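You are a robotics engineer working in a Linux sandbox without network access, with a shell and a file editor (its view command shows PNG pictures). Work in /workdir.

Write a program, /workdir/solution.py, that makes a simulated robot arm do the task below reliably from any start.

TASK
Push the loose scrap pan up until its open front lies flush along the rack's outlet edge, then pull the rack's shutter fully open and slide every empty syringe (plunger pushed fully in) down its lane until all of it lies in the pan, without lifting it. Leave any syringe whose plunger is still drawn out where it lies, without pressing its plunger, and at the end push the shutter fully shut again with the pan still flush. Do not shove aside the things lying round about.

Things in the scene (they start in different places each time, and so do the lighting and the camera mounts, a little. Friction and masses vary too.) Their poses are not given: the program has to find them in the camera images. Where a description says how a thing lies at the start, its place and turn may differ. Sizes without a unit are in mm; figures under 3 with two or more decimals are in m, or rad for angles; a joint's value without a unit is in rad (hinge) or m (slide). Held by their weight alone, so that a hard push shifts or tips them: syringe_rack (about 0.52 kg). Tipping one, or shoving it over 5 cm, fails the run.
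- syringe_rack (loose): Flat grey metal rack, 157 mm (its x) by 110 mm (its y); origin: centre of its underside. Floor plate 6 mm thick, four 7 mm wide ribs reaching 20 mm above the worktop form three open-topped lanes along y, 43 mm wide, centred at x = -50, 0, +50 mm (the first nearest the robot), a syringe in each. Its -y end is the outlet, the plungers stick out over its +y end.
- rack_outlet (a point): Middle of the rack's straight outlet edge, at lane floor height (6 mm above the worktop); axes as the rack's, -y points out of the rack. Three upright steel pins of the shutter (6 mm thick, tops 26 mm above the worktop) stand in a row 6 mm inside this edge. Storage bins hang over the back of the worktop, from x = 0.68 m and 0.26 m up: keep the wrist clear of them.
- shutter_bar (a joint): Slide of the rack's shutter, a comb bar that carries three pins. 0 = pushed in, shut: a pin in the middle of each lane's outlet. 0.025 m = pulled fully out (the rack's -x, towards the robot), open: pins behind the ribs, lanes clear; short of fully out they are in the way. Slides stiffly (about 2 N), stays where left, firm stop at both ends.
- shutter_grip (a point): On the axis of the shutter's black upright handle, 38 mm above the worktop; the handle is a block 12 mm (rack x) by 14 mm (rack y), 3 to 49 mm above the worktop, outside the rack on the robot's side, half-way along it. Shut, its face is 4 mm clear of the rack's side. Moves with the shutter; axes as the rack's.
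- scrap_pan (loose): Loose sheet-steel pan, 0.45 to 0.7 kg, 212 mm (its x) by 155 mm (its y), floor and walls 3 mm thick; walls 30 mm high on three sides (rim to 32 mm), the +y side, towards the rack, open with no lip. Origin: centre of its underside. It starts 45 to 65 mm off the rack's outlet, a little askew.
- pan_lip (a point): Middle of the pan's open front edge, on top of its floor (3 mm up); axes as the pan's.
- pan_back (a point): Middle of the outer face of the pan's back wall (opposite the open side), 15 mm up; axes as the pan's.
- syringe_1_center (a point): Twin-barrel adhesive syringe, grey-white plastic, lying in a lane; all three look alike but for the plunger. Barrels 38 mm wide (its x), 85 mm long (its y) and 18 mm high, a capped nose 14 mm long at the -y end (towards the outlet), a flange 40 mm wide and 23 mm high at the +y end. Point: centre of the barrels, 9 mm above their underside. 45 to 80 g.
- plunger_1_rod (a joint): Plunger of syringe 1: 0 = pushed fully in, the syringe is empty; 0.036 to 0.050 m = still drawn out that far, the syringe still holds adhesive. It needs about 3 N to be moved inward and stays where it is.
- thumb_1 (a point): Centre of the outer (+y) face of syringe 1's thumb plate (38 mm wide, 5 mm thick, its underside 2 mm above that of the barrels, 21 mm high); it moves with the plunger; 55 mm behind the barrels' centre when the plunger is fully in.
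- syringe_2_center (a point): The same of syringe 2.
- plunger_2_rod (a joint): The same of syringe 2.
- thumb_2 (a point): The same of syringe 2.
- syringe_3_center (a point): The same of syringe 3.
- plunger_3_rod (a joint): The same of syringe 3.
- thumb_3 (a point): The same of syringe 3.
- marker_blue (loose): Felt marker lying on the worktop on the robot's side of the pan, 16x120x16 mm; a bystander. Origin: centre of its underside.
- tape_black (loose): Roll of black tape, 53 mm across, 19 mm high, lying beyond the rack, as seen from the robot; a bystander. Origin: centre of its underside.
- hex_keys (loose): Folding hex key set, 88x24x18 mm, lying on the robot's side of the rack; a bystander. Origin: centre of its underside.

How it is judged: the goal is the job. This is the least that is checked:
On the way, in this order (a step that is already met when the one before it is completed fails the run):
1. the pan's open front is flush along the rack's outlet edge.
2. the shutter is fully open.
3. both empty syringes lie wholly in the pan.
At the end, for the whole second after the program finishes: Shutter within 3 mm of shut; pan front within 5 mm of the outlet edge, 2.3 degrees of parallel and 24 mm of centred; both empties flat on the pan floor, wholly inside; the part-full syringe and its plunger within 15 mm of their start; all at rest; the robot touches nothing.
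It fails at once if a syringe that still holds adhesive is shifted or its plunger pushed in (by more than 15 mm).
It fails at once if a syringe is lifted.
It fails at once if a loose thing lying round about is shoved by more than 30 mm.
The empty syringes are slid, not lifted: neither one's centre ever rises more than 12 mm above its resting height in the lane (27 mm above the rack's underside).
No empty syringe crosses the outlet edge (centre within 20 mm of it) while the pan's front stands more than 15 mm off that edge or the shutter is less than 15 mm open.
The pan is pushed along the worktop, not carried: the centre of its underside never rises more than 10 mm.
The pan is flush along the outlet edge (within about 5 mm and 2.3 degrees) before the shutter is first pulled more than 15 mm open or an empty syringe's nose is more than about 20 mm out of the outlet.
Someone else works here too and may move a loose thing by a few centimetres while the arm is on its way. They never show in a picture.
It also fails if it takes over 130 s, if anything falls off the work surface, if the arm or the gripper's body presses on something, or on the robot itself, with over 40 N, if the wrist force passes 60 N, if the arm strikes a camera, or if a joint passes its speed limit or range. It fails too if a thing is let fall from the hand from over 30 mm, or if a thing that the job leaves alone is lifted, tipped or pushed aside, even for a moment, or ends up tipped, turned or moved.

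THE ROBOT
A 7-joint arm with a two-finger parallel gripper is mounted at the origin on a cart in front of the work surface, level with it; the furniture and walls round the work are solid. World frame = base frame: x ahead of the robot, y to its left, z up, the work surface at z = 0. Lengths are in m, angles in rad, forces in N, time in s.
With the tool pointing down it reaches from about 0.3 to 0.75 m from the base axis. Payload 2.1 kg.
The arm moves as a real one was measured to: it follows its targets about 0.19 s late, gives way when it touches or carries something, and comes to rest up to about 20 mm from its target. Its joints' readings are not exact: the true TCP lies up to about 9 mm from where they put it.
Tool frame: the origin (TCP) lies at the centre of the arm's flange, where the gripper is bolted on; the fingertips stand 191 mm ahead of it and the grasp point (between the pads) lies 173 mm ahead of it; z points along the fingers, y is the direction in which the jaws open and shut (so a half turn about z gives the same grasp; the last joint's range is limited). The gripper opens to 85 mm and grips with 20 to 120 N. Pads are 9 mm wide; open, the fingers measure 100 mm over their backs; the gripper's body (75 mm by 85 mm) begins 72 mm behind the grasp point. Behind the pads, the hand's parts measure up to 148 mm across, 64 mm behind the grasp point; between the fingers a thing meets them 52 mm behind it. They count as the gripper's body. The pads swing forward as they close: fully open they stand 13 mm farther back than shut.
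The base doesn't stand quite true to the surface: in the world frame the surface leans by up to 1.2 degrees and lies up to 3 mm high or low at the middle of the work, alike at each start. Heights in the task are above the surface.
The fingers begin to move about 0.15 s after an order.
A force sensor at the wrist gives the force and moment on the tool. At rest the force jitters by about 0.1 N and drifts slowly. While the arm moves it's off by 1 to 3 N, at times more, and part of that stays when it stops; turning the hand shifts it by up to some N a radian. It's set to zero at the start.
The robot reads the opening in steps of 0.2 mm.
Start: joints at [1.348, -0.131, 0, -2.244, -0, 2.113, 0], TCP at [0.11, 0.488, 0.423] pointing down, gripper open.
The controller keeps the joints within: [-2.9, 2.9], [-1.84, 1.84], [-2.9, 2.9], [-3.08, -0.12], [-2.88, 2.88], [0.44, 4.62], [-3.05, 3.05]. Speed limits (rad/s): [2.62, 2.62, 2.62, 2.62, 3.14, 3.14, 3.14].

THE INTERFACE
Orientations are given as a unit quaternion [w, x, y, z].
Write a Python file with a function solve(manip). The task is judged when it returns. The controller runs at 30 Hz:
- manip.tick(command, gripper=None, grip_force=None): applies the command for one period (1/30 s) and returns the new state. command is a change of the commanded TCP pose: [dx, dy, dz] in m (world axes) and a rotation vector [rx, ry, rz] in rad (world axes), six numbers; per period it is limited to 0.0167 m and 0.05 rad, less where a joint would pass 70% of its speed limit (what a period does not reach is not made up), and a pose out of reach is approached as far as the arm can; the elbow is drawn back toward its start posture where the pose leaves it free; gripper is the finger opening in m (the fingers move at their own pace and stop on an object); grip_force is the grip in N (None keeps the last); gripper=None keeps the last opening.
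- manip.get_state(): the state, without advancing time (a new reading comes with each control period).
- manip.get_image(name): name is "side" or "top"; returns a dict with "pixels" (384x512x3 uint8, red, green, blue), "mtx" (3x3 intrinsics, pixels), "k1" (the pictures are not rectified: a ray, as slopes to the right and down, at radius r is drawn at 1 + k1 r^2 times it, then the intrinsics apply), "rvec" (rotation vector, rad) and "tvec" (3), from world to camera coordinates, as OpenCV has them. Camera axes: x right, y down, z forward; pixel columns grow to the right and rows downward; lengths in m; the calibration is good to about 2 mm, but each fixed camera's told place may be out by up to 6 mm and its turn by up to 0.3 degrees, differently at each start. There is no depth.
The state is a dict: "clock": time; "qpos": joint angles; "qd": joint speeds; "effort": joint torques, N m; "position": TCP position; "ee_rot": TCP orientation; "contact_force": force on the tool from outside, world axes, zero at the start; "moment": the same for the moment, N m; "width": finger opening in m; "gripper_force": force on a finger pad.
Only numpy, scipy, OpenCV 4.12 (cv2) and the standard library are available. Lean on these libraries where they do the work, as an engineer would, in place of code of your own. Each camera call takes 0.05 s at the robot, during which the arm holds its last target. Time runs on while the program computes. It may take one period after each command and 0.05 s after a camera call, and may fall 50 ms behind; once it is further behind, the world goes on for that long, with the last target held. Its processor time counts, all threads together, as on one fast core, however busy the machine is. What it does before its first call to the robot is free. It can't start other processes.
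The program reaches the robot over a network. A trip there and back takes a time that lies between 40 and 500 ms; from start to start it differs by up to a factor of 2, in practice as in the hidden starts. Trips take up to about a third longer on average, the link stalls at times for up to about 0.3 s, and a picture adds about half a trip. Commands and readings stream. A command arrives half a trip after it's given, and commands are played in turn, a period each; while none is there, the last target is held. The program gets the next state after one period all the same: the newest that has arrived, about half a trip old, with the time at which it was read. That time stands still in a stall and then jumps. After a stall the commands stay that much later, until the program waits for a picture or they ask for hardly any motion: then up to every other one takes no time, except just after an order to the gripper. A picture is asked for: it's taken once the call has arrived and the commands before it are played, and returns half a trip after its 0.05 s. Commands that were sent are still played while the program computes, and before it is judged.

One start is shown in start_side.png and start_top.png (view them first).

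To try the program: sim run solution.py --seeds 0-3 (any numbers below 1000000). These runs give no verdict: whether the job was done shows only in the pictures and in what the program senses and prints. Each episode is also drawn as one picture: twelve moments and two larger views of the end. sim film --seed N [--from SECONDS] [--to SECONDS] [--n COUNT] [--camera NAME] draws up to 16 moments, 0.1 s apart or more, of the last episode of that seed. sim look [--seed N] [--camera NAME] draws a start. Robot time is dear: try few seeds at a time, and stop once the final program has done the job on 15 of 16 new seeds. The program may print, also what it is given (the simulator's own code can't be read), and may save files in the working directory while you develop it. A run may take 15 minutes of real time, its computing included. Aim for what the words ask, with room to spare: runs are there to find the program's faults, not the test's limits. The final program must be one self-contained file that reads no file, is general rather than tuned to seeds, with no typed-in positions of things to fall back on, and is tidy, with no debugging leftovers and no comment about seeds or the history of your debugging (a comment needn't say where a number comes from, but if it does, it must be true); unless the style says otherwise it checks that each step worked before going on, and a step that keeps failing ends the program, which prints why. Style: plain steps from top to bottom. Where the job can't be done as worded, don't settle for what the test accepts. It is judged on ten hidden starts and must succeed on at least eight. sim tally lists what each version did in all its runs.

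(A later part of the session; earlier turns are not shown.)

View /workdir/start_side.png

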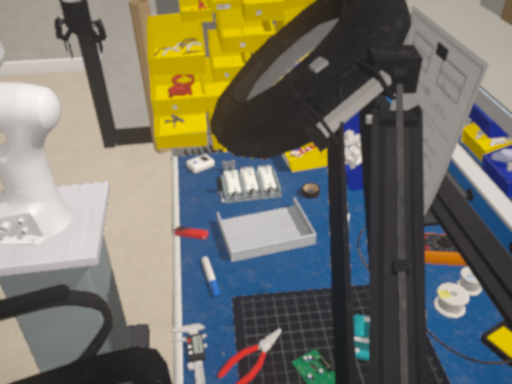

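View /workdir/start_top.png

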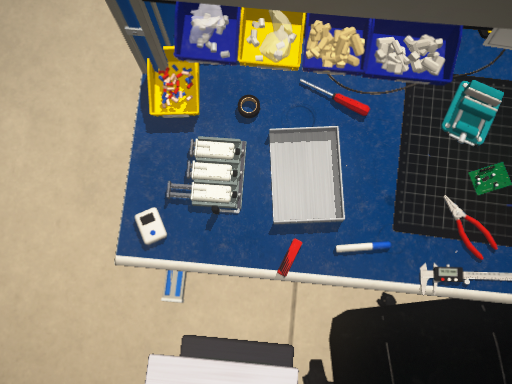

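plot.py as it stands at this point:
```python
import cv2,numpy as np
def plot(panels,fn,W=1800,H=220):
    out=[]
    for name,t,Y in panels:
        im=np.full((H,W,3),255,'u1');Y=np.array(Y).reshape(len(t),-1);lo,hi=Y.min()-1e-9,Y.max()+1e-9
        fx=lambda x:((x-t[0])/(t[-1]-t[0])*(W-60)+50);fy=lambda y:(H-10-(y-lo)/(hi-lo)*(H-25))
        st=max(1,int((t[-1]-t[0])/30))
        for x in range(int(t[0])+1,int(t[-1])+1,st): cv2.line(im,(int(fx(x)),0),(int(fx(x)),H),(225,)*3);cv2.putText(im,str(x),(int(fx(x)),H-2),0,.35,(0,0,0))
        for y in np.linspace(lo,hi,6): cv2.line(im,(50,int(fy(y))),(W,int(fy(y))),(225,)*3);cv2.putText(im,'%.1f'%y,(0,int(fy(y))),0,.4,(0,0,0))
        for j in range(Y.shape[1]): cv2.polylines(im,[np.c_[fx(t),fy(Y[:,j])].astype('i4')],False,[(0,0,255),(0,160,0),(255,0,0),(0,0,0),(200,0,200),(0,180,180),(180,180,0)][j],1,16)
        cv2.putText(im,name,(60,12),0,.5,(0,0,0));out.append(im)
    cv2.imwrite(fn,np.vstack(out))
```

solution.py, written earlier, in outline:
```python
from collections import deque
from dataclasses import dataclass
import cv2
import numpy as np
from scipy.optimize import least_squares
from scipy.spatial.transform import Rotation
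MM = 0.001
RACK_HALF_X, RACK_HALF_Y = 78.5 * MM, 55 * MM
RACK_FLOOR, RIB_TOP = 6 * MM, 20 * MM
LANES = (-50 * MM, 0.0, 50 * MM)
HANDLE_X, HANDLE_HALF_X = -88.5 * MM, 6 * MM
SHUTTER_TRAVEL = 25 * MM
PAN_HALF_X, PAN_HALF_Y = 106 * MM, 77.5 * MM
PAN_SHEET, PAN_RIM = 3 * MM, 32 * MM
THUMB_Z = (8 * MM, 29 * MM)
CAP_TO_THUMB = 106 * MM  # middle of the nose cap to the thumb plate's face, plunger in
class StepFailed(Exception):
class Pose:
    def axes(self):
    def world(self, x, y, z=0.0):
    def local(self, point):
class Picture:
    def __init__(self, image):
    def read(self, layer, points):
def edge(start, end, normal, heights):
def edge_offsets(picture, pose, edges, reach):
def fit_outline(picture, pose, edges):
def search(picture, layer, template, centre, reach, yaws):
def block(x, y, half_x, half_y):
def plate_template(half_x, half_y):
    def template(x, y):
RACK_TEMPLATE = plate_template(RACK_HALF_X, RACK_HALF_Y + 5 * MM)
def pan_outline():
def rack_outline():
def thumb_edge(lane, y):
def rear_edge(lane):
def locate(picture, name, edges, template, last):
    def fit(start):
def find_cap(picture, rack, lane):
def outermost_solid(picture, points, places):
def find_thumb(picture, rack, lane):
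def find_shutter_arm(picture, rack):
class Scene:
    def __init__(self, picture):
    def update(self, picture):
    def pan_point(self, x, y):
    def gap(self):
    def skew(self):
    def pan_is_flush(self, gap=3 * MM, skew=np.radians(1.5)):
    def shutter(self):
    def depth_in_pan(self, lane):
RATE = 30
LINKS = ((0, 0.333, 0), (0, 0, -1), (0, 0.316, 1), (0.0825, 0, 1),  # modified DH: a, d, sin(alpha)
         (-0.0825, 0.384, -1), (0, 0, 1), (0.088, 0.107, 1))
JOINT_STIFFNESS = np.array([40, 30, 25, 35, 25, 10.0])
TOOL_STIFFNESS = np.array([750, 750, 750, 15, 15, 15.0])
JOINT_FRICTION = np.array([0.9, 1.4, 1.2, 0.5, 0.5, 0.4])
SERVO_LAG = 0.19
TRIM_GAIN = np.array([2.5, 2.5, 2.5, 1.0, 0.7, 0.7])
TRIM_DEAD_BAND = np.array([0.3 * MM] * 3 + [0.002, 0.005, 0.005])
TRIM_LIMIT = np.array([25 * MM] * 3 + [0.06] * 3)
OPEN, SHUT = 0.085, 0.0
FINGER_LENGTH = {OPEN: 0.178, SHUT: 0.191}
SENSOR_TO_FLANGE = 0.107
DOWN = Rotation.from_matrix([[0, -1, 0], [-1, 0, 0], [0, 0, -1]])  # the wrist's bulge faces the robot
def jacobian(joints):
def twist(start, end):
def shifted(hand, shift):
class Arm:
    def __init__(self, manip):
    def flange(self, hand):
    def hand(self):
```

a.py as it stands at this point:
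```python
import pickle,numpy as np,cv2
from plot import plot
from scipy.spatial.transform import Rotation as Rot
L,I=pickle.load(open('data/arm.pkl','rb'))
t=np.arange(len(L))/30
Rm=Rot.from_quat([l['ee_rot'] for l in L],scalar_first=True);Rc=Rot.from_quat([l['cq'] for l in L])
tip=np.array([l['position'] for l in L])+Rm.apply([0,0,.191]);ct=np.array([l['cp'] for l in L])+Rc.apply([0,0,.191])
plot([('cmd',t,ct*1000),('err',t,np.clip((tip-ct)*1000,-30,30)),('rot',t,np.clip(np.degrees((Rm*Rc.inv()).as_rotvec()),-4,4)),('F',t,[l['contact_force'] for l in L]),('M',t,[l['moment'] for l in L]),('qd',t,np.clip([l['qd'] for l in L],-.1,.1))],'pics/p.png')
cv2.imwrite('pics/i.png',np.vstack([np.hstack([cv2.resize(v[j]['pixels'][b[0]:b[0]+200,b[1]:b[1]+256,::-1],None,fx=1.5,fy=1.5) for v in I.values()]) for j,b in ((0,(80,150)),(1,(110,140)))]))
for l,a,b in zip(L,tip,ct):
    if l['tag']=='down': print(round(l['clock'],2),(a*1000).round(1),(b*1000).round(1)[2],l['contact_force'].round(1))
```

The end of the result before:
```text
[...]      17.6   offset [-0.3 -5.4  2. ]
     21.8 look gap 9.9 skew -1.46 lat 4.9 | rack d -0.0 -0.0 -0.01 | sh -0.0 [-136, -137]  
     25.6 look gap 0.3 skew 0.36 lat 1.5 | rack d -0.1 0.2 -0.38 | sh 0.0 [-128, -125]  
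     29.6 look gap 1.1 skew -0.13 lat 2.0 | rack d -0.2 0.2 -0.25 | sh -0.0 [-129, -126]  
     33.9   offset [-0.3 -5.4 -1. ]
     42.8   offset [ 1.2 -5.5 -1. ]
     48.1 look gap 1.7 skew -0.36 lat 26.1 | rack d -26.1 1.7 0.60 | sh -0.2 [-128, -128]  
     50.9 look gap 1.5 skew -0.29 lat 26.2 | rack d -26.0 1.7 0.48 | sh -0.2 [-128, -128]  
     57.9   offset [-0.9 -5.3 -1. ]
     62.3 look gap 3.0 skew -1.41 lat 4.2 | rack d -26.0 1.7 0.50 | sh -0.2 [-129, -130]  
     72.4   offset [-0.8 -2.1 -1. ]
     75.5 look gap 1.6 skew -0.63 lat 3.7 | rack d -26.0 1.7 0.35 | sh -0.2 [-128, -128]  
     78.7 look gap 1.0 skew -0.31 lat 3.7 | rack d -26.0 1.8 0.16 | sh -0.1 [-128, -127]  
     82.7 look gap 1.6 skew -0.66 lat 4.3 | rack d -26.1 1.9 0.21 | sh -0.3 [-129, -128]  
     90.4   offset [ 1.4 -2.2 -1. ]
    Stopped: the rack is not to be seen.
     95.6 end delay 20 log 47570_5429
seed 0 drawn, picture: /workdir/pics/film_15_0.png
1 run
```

```bash
cd /workdir; cat > e.py <<'E'
import pickle,numpy as np,sys
from plot import plot
L,d=pickle.load(open(sys.argv[1],'rb'))[:2];a,b=map(float,sys.argv[2:4])
T=np.array([l[0] for l in L]);H=np.array([l[1] for l in L]);t=np.array([l[4]['clock'] for l in L])
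E=[]
for i in range(len(L)):
    e=H[i]-T[max(0,i-d-10):i+1];E.append(e[np.linalg.norm(e[:,:3],axis=1).argmin()])
E=np.array(E);m=(t>a)&(t<b);M=np.array([l[4]['moment'] for l in L])[m]/.298;F=np.array([l[4]['contact_force'] for l in L])[m];t=t[m]
plot([('hand',t,np.clip((H[m,:3]-np.median(H[m,:3],0))*1000,-60,60)),('err',t,np.clip(E[m,:3]*1000,-8,8)),('rot',t,np.clip(np.degrees(E[m,3:]),-2.5,2.5)),('trim',t,np.array([l[2][:3] for l in L])[m]*1000),('M/.3',t,M-M[0]),('F',t,F-F[0])],'pics/p.png')
E
python3 e.py data/r47570_5429.pkl 39 47; cp pics/p.png pics/p1.png; python3 e.py data/r47570_5429.pkl 12 28; sim film --seed 0 --from 41 --to 46 --n 6 --camera side
```

View /workdir/pics/p1.png

View /workdir/pics/p.png

View /workdir/pics/film_15_0.png

```text
picture: /workdir/pics/part_0_0.png
```

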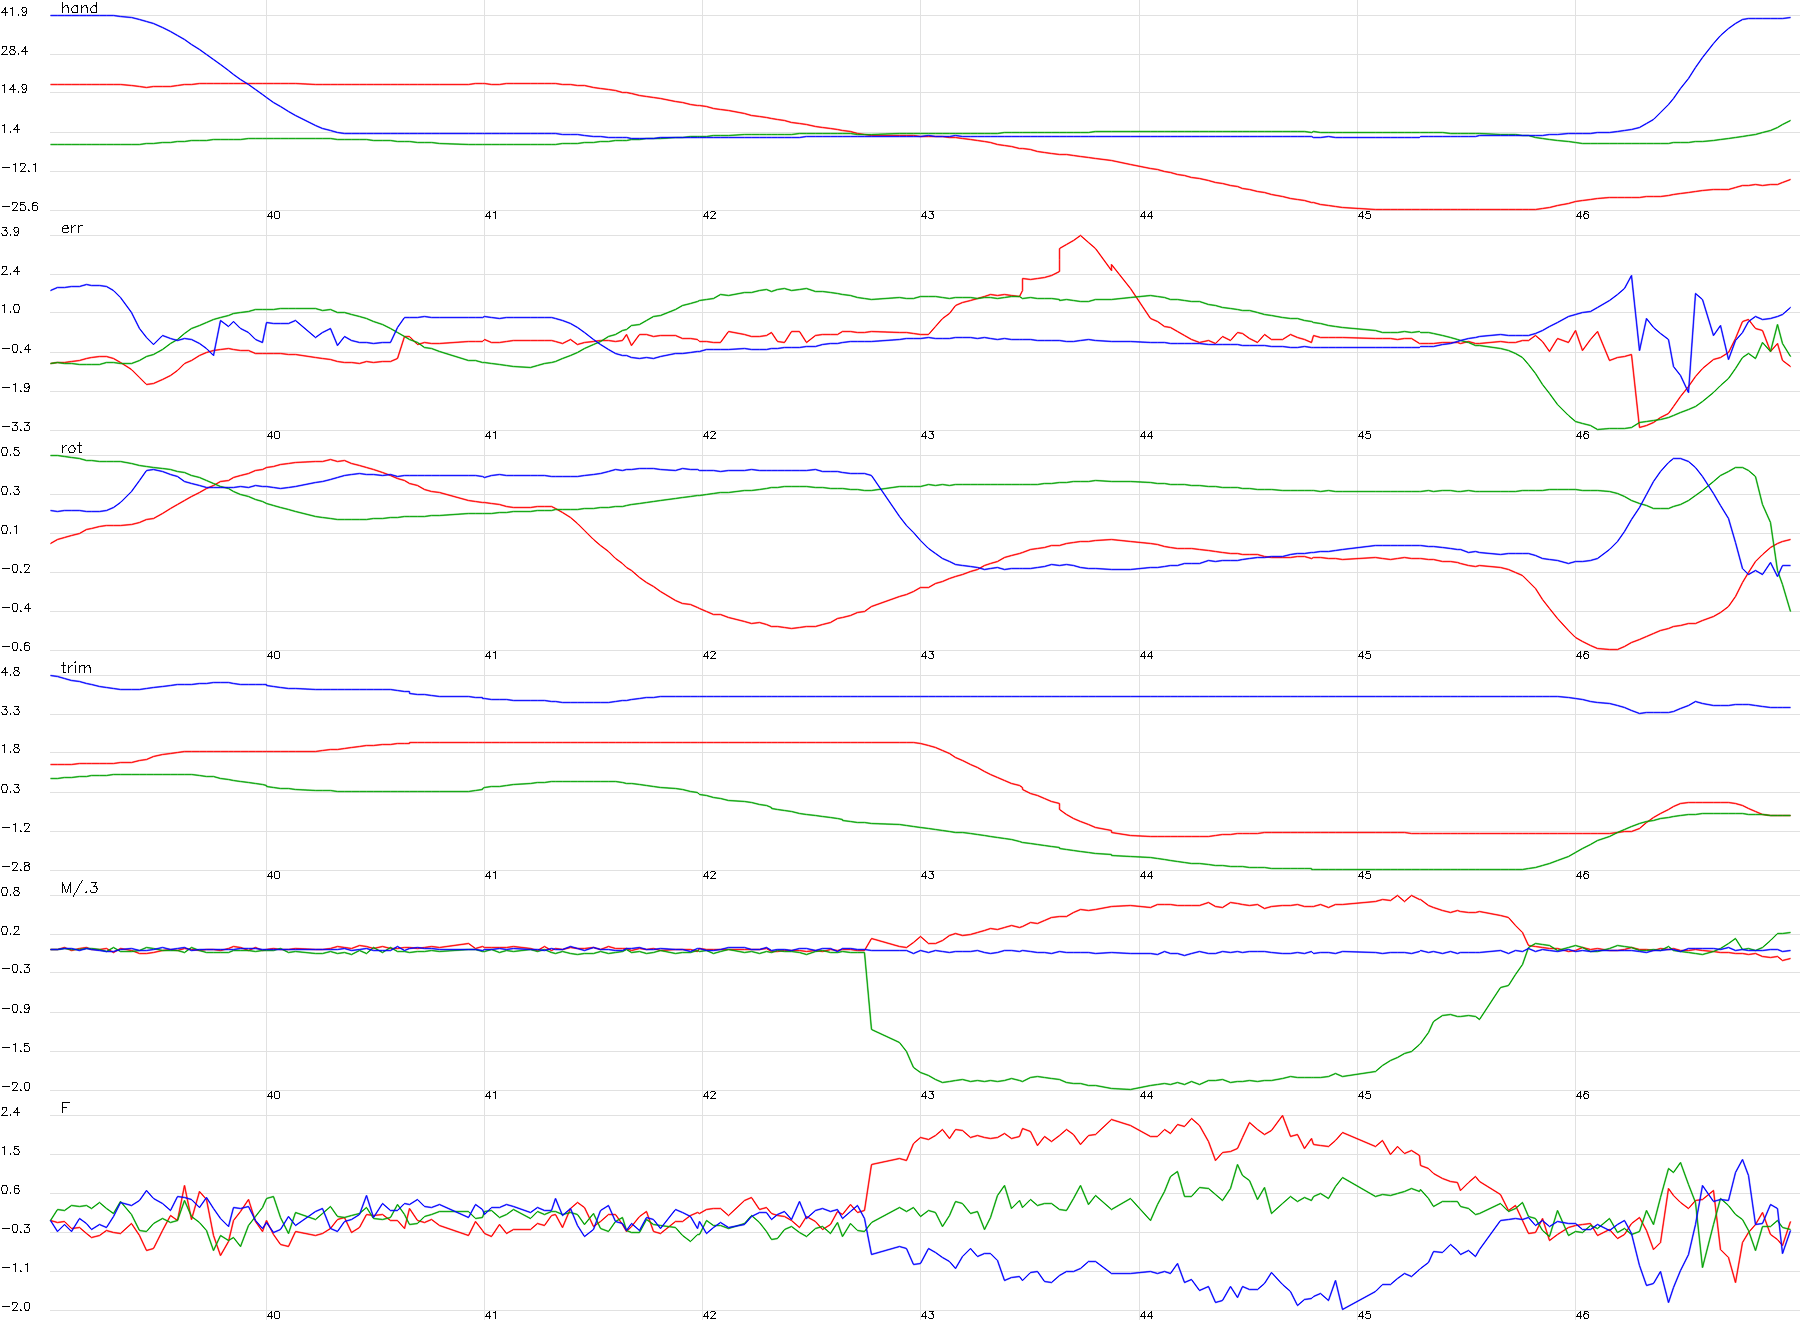

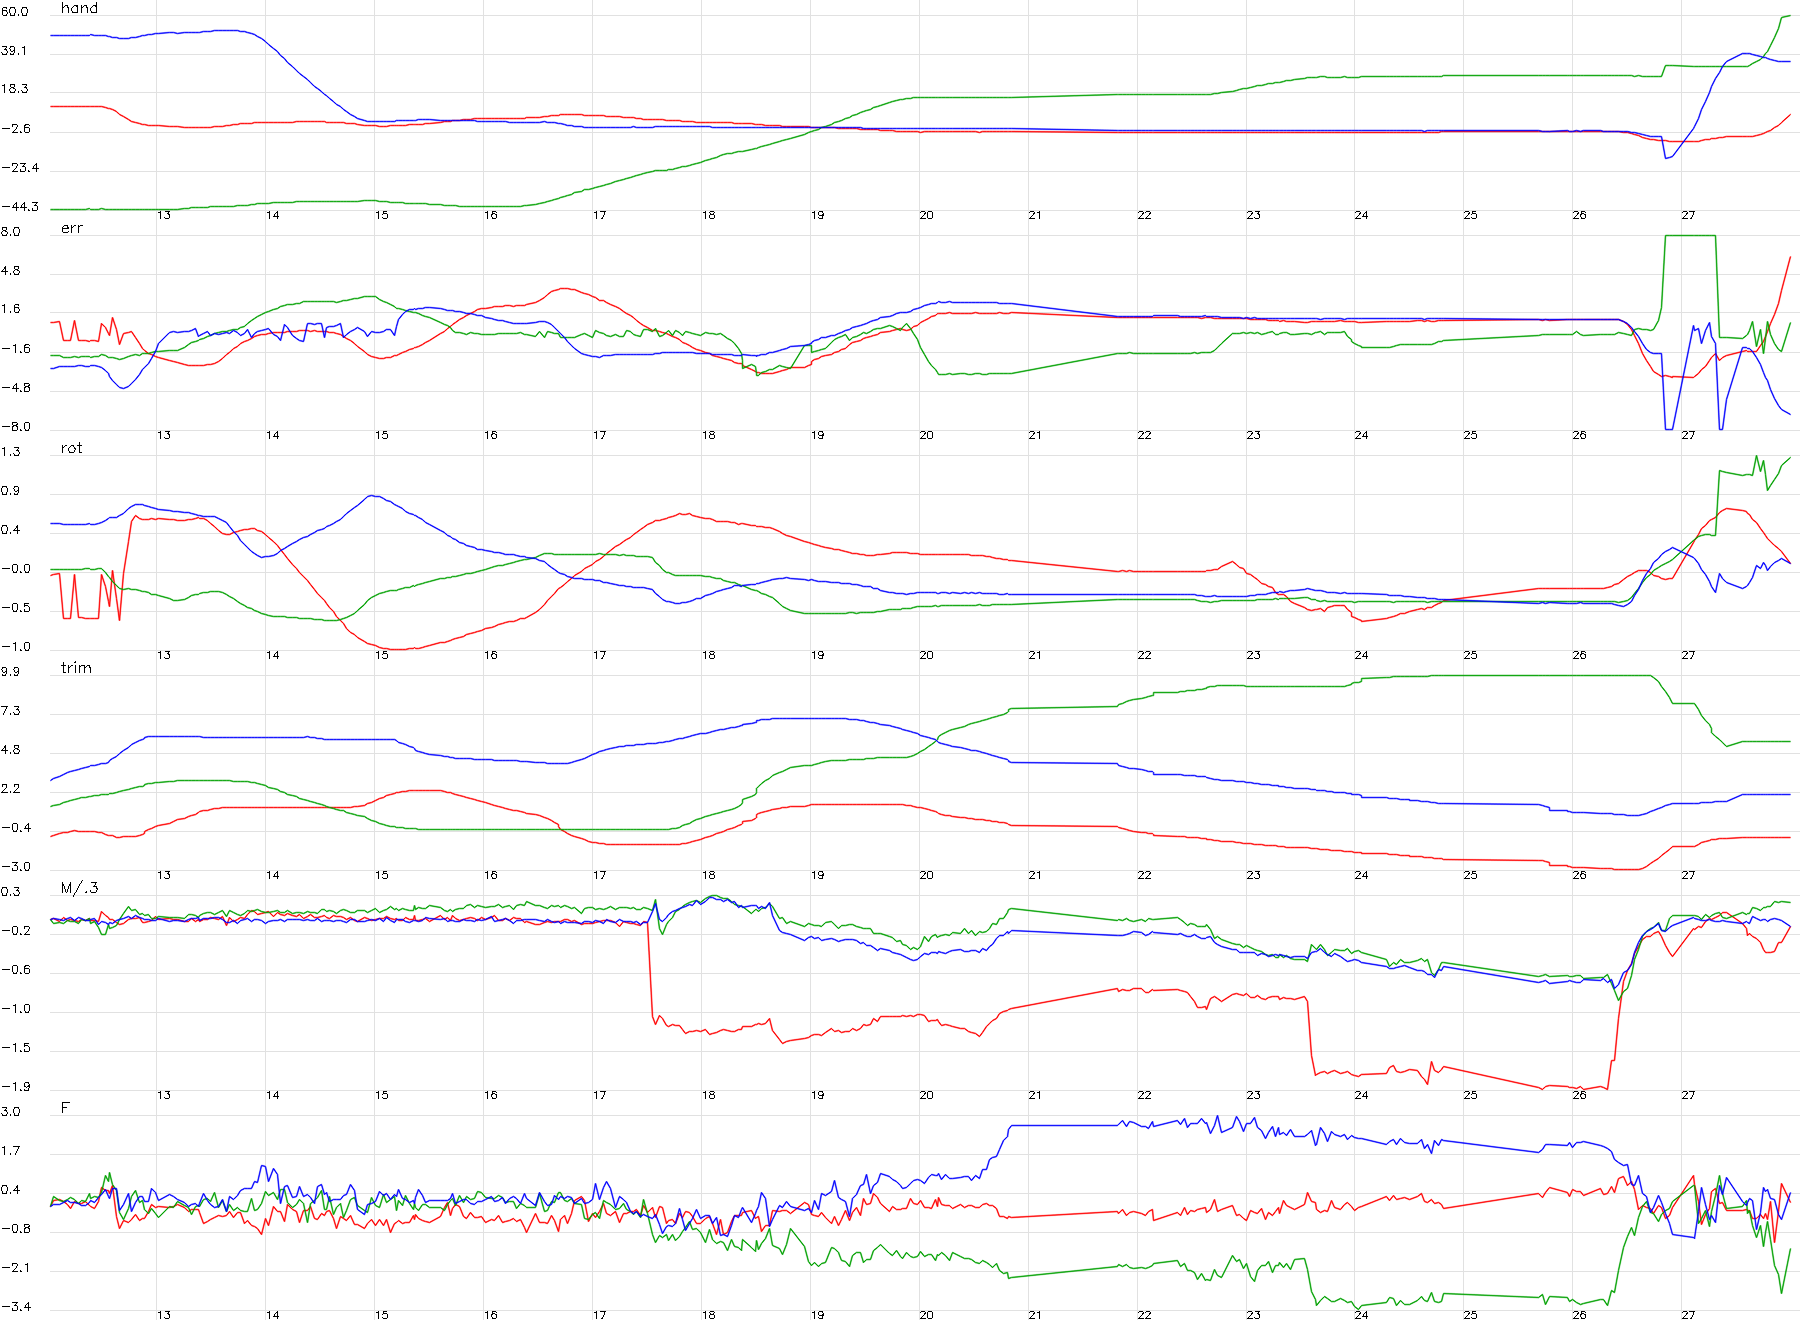

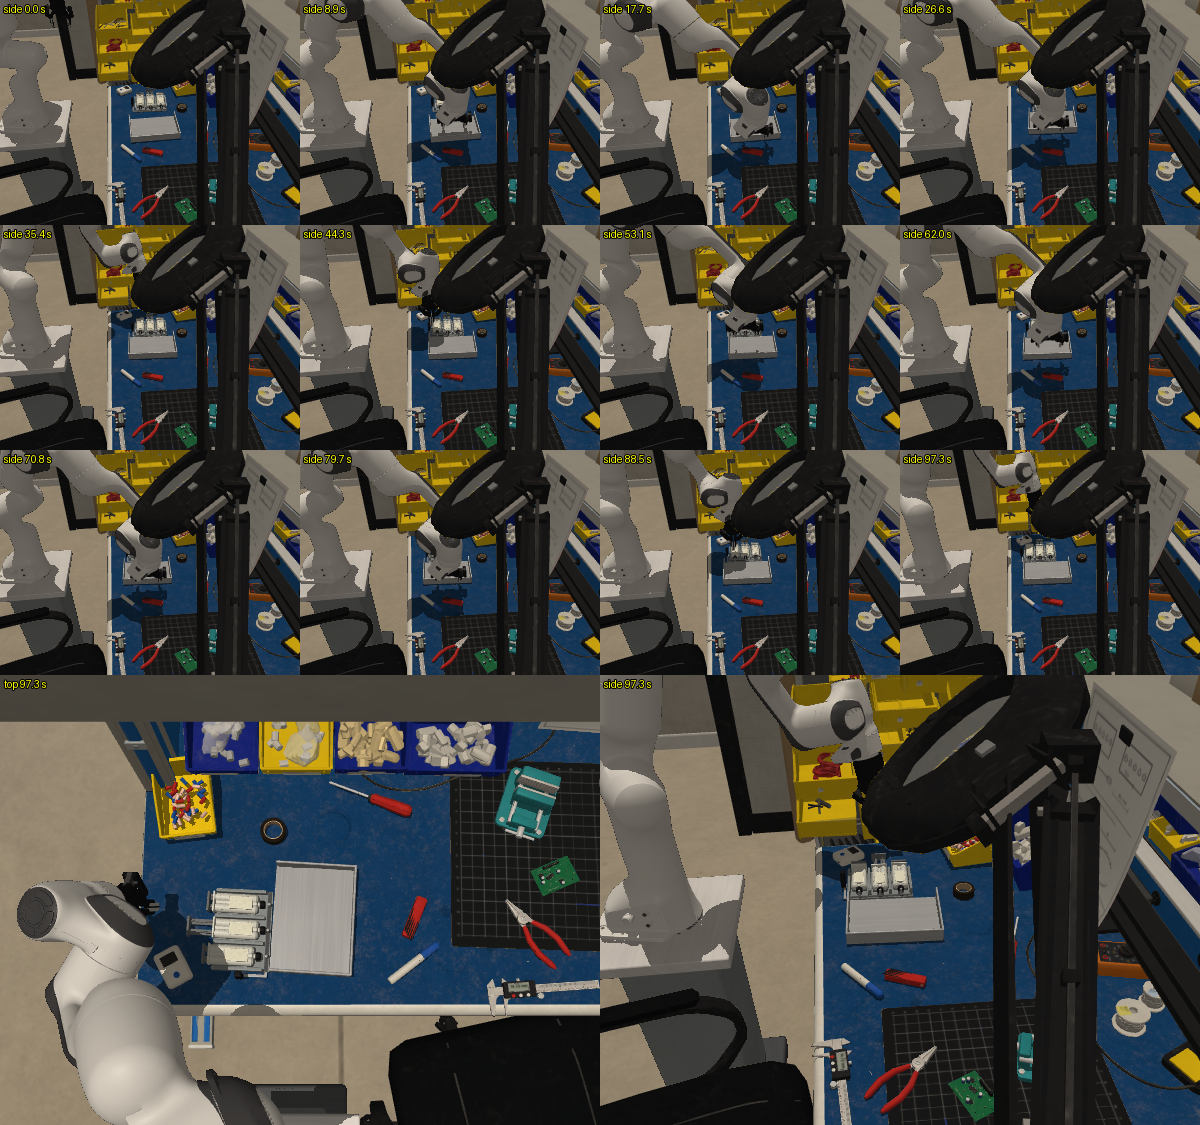

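```bash
cd /workdir; cat > g.py <<'E'
import pickle,sys,cv2,numpy as np
L,d,P=pickle.load(open(sys.argv[1],'rb'))
T=[cv2.putText(cv2.resize(p['pixels'][100:260,140:380,::-1],None,fx=2,fy=2,interpolation=cv2.INTER_CUBIC),'%.1f'%t,(5,20),0,.6,(0,255,255),2) for p,t in P]
while len(T)%4:T.append(T[0]*0)
cv2.imwrite('pics/i.png',np.vstack([np.hstack(T[i:i+4]) for i in range(0,len(T),4)]))
E
python3 g.py data/r47570_5429.pkl; python3 - <<'E'
import pickle
from solution import *
L,d,P=pickle.load(open('data/r47570_5429.pkl','rb'))
s=Scene(Picture(P[0][0]))
for im,t in P[1:]:
    p=Picture(im);s.update(p)
    E=np.vstack([rack_outline()]+[thumb_edge(l,s.thumbs[l]) for l in range(3)]);a=fit_outline(p,s.rack,E)[1];c=E[:,2]!=0
    E2=pan_outline();o=edge_offsets(p,s.pan,E2,.003)
    print(round(t),a[c].sum(),c.sum(),a[~c].sum(),[(int(np.isfinite(o[m]).sum()),round(float(np.nanmedian(o[m]))*1e3,1)) for m in [(E2[:,2]==a)&(E2[:,3]==b) for a,b in((0,1),(0,-1),(1,0),(-1,0))]])
E
```

View /workdir/pics/i.png

```text
12 49 49 81 [(79, 0.4), (78, 1.3), (55, 0.7), (55, 0.7)]
22 49 49 81 [(79, 0.1), (15, 1.9), (55, 0.6), (55, 0.5)]
26 49 49 33 [(14, 0.4), (15, 0.3), (55, 0.5), (55, 0.6)]
30 49 49 33 [(14, 1.8), (78, 0.1), (55, 0.6), (55, 0.5)]
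48 49 49 33 [(19, 1.5), (78, 0.1), (55, 0.5), (55, 0.5)]
51 49 49 33 [(19, 1.5), (34, 0.3), (55, 0.4), (55, 0.4)]
62 49 49 37 [(27, 1.6), (78, 0.1), (55, 0.5), (55, 0.5)]
76 49 49 33 [(12, 0.4), (19, 0.2), (55, 0.5), (55, 0.4)]
79 49 49 33 [(14, 0.6), (19, 0.4), (55, 0.6), (55, 0.5)]
83 49 49 33 [(13, 1.9), (78, 0.0), (55, 0.5), (55, 0.6)]
```

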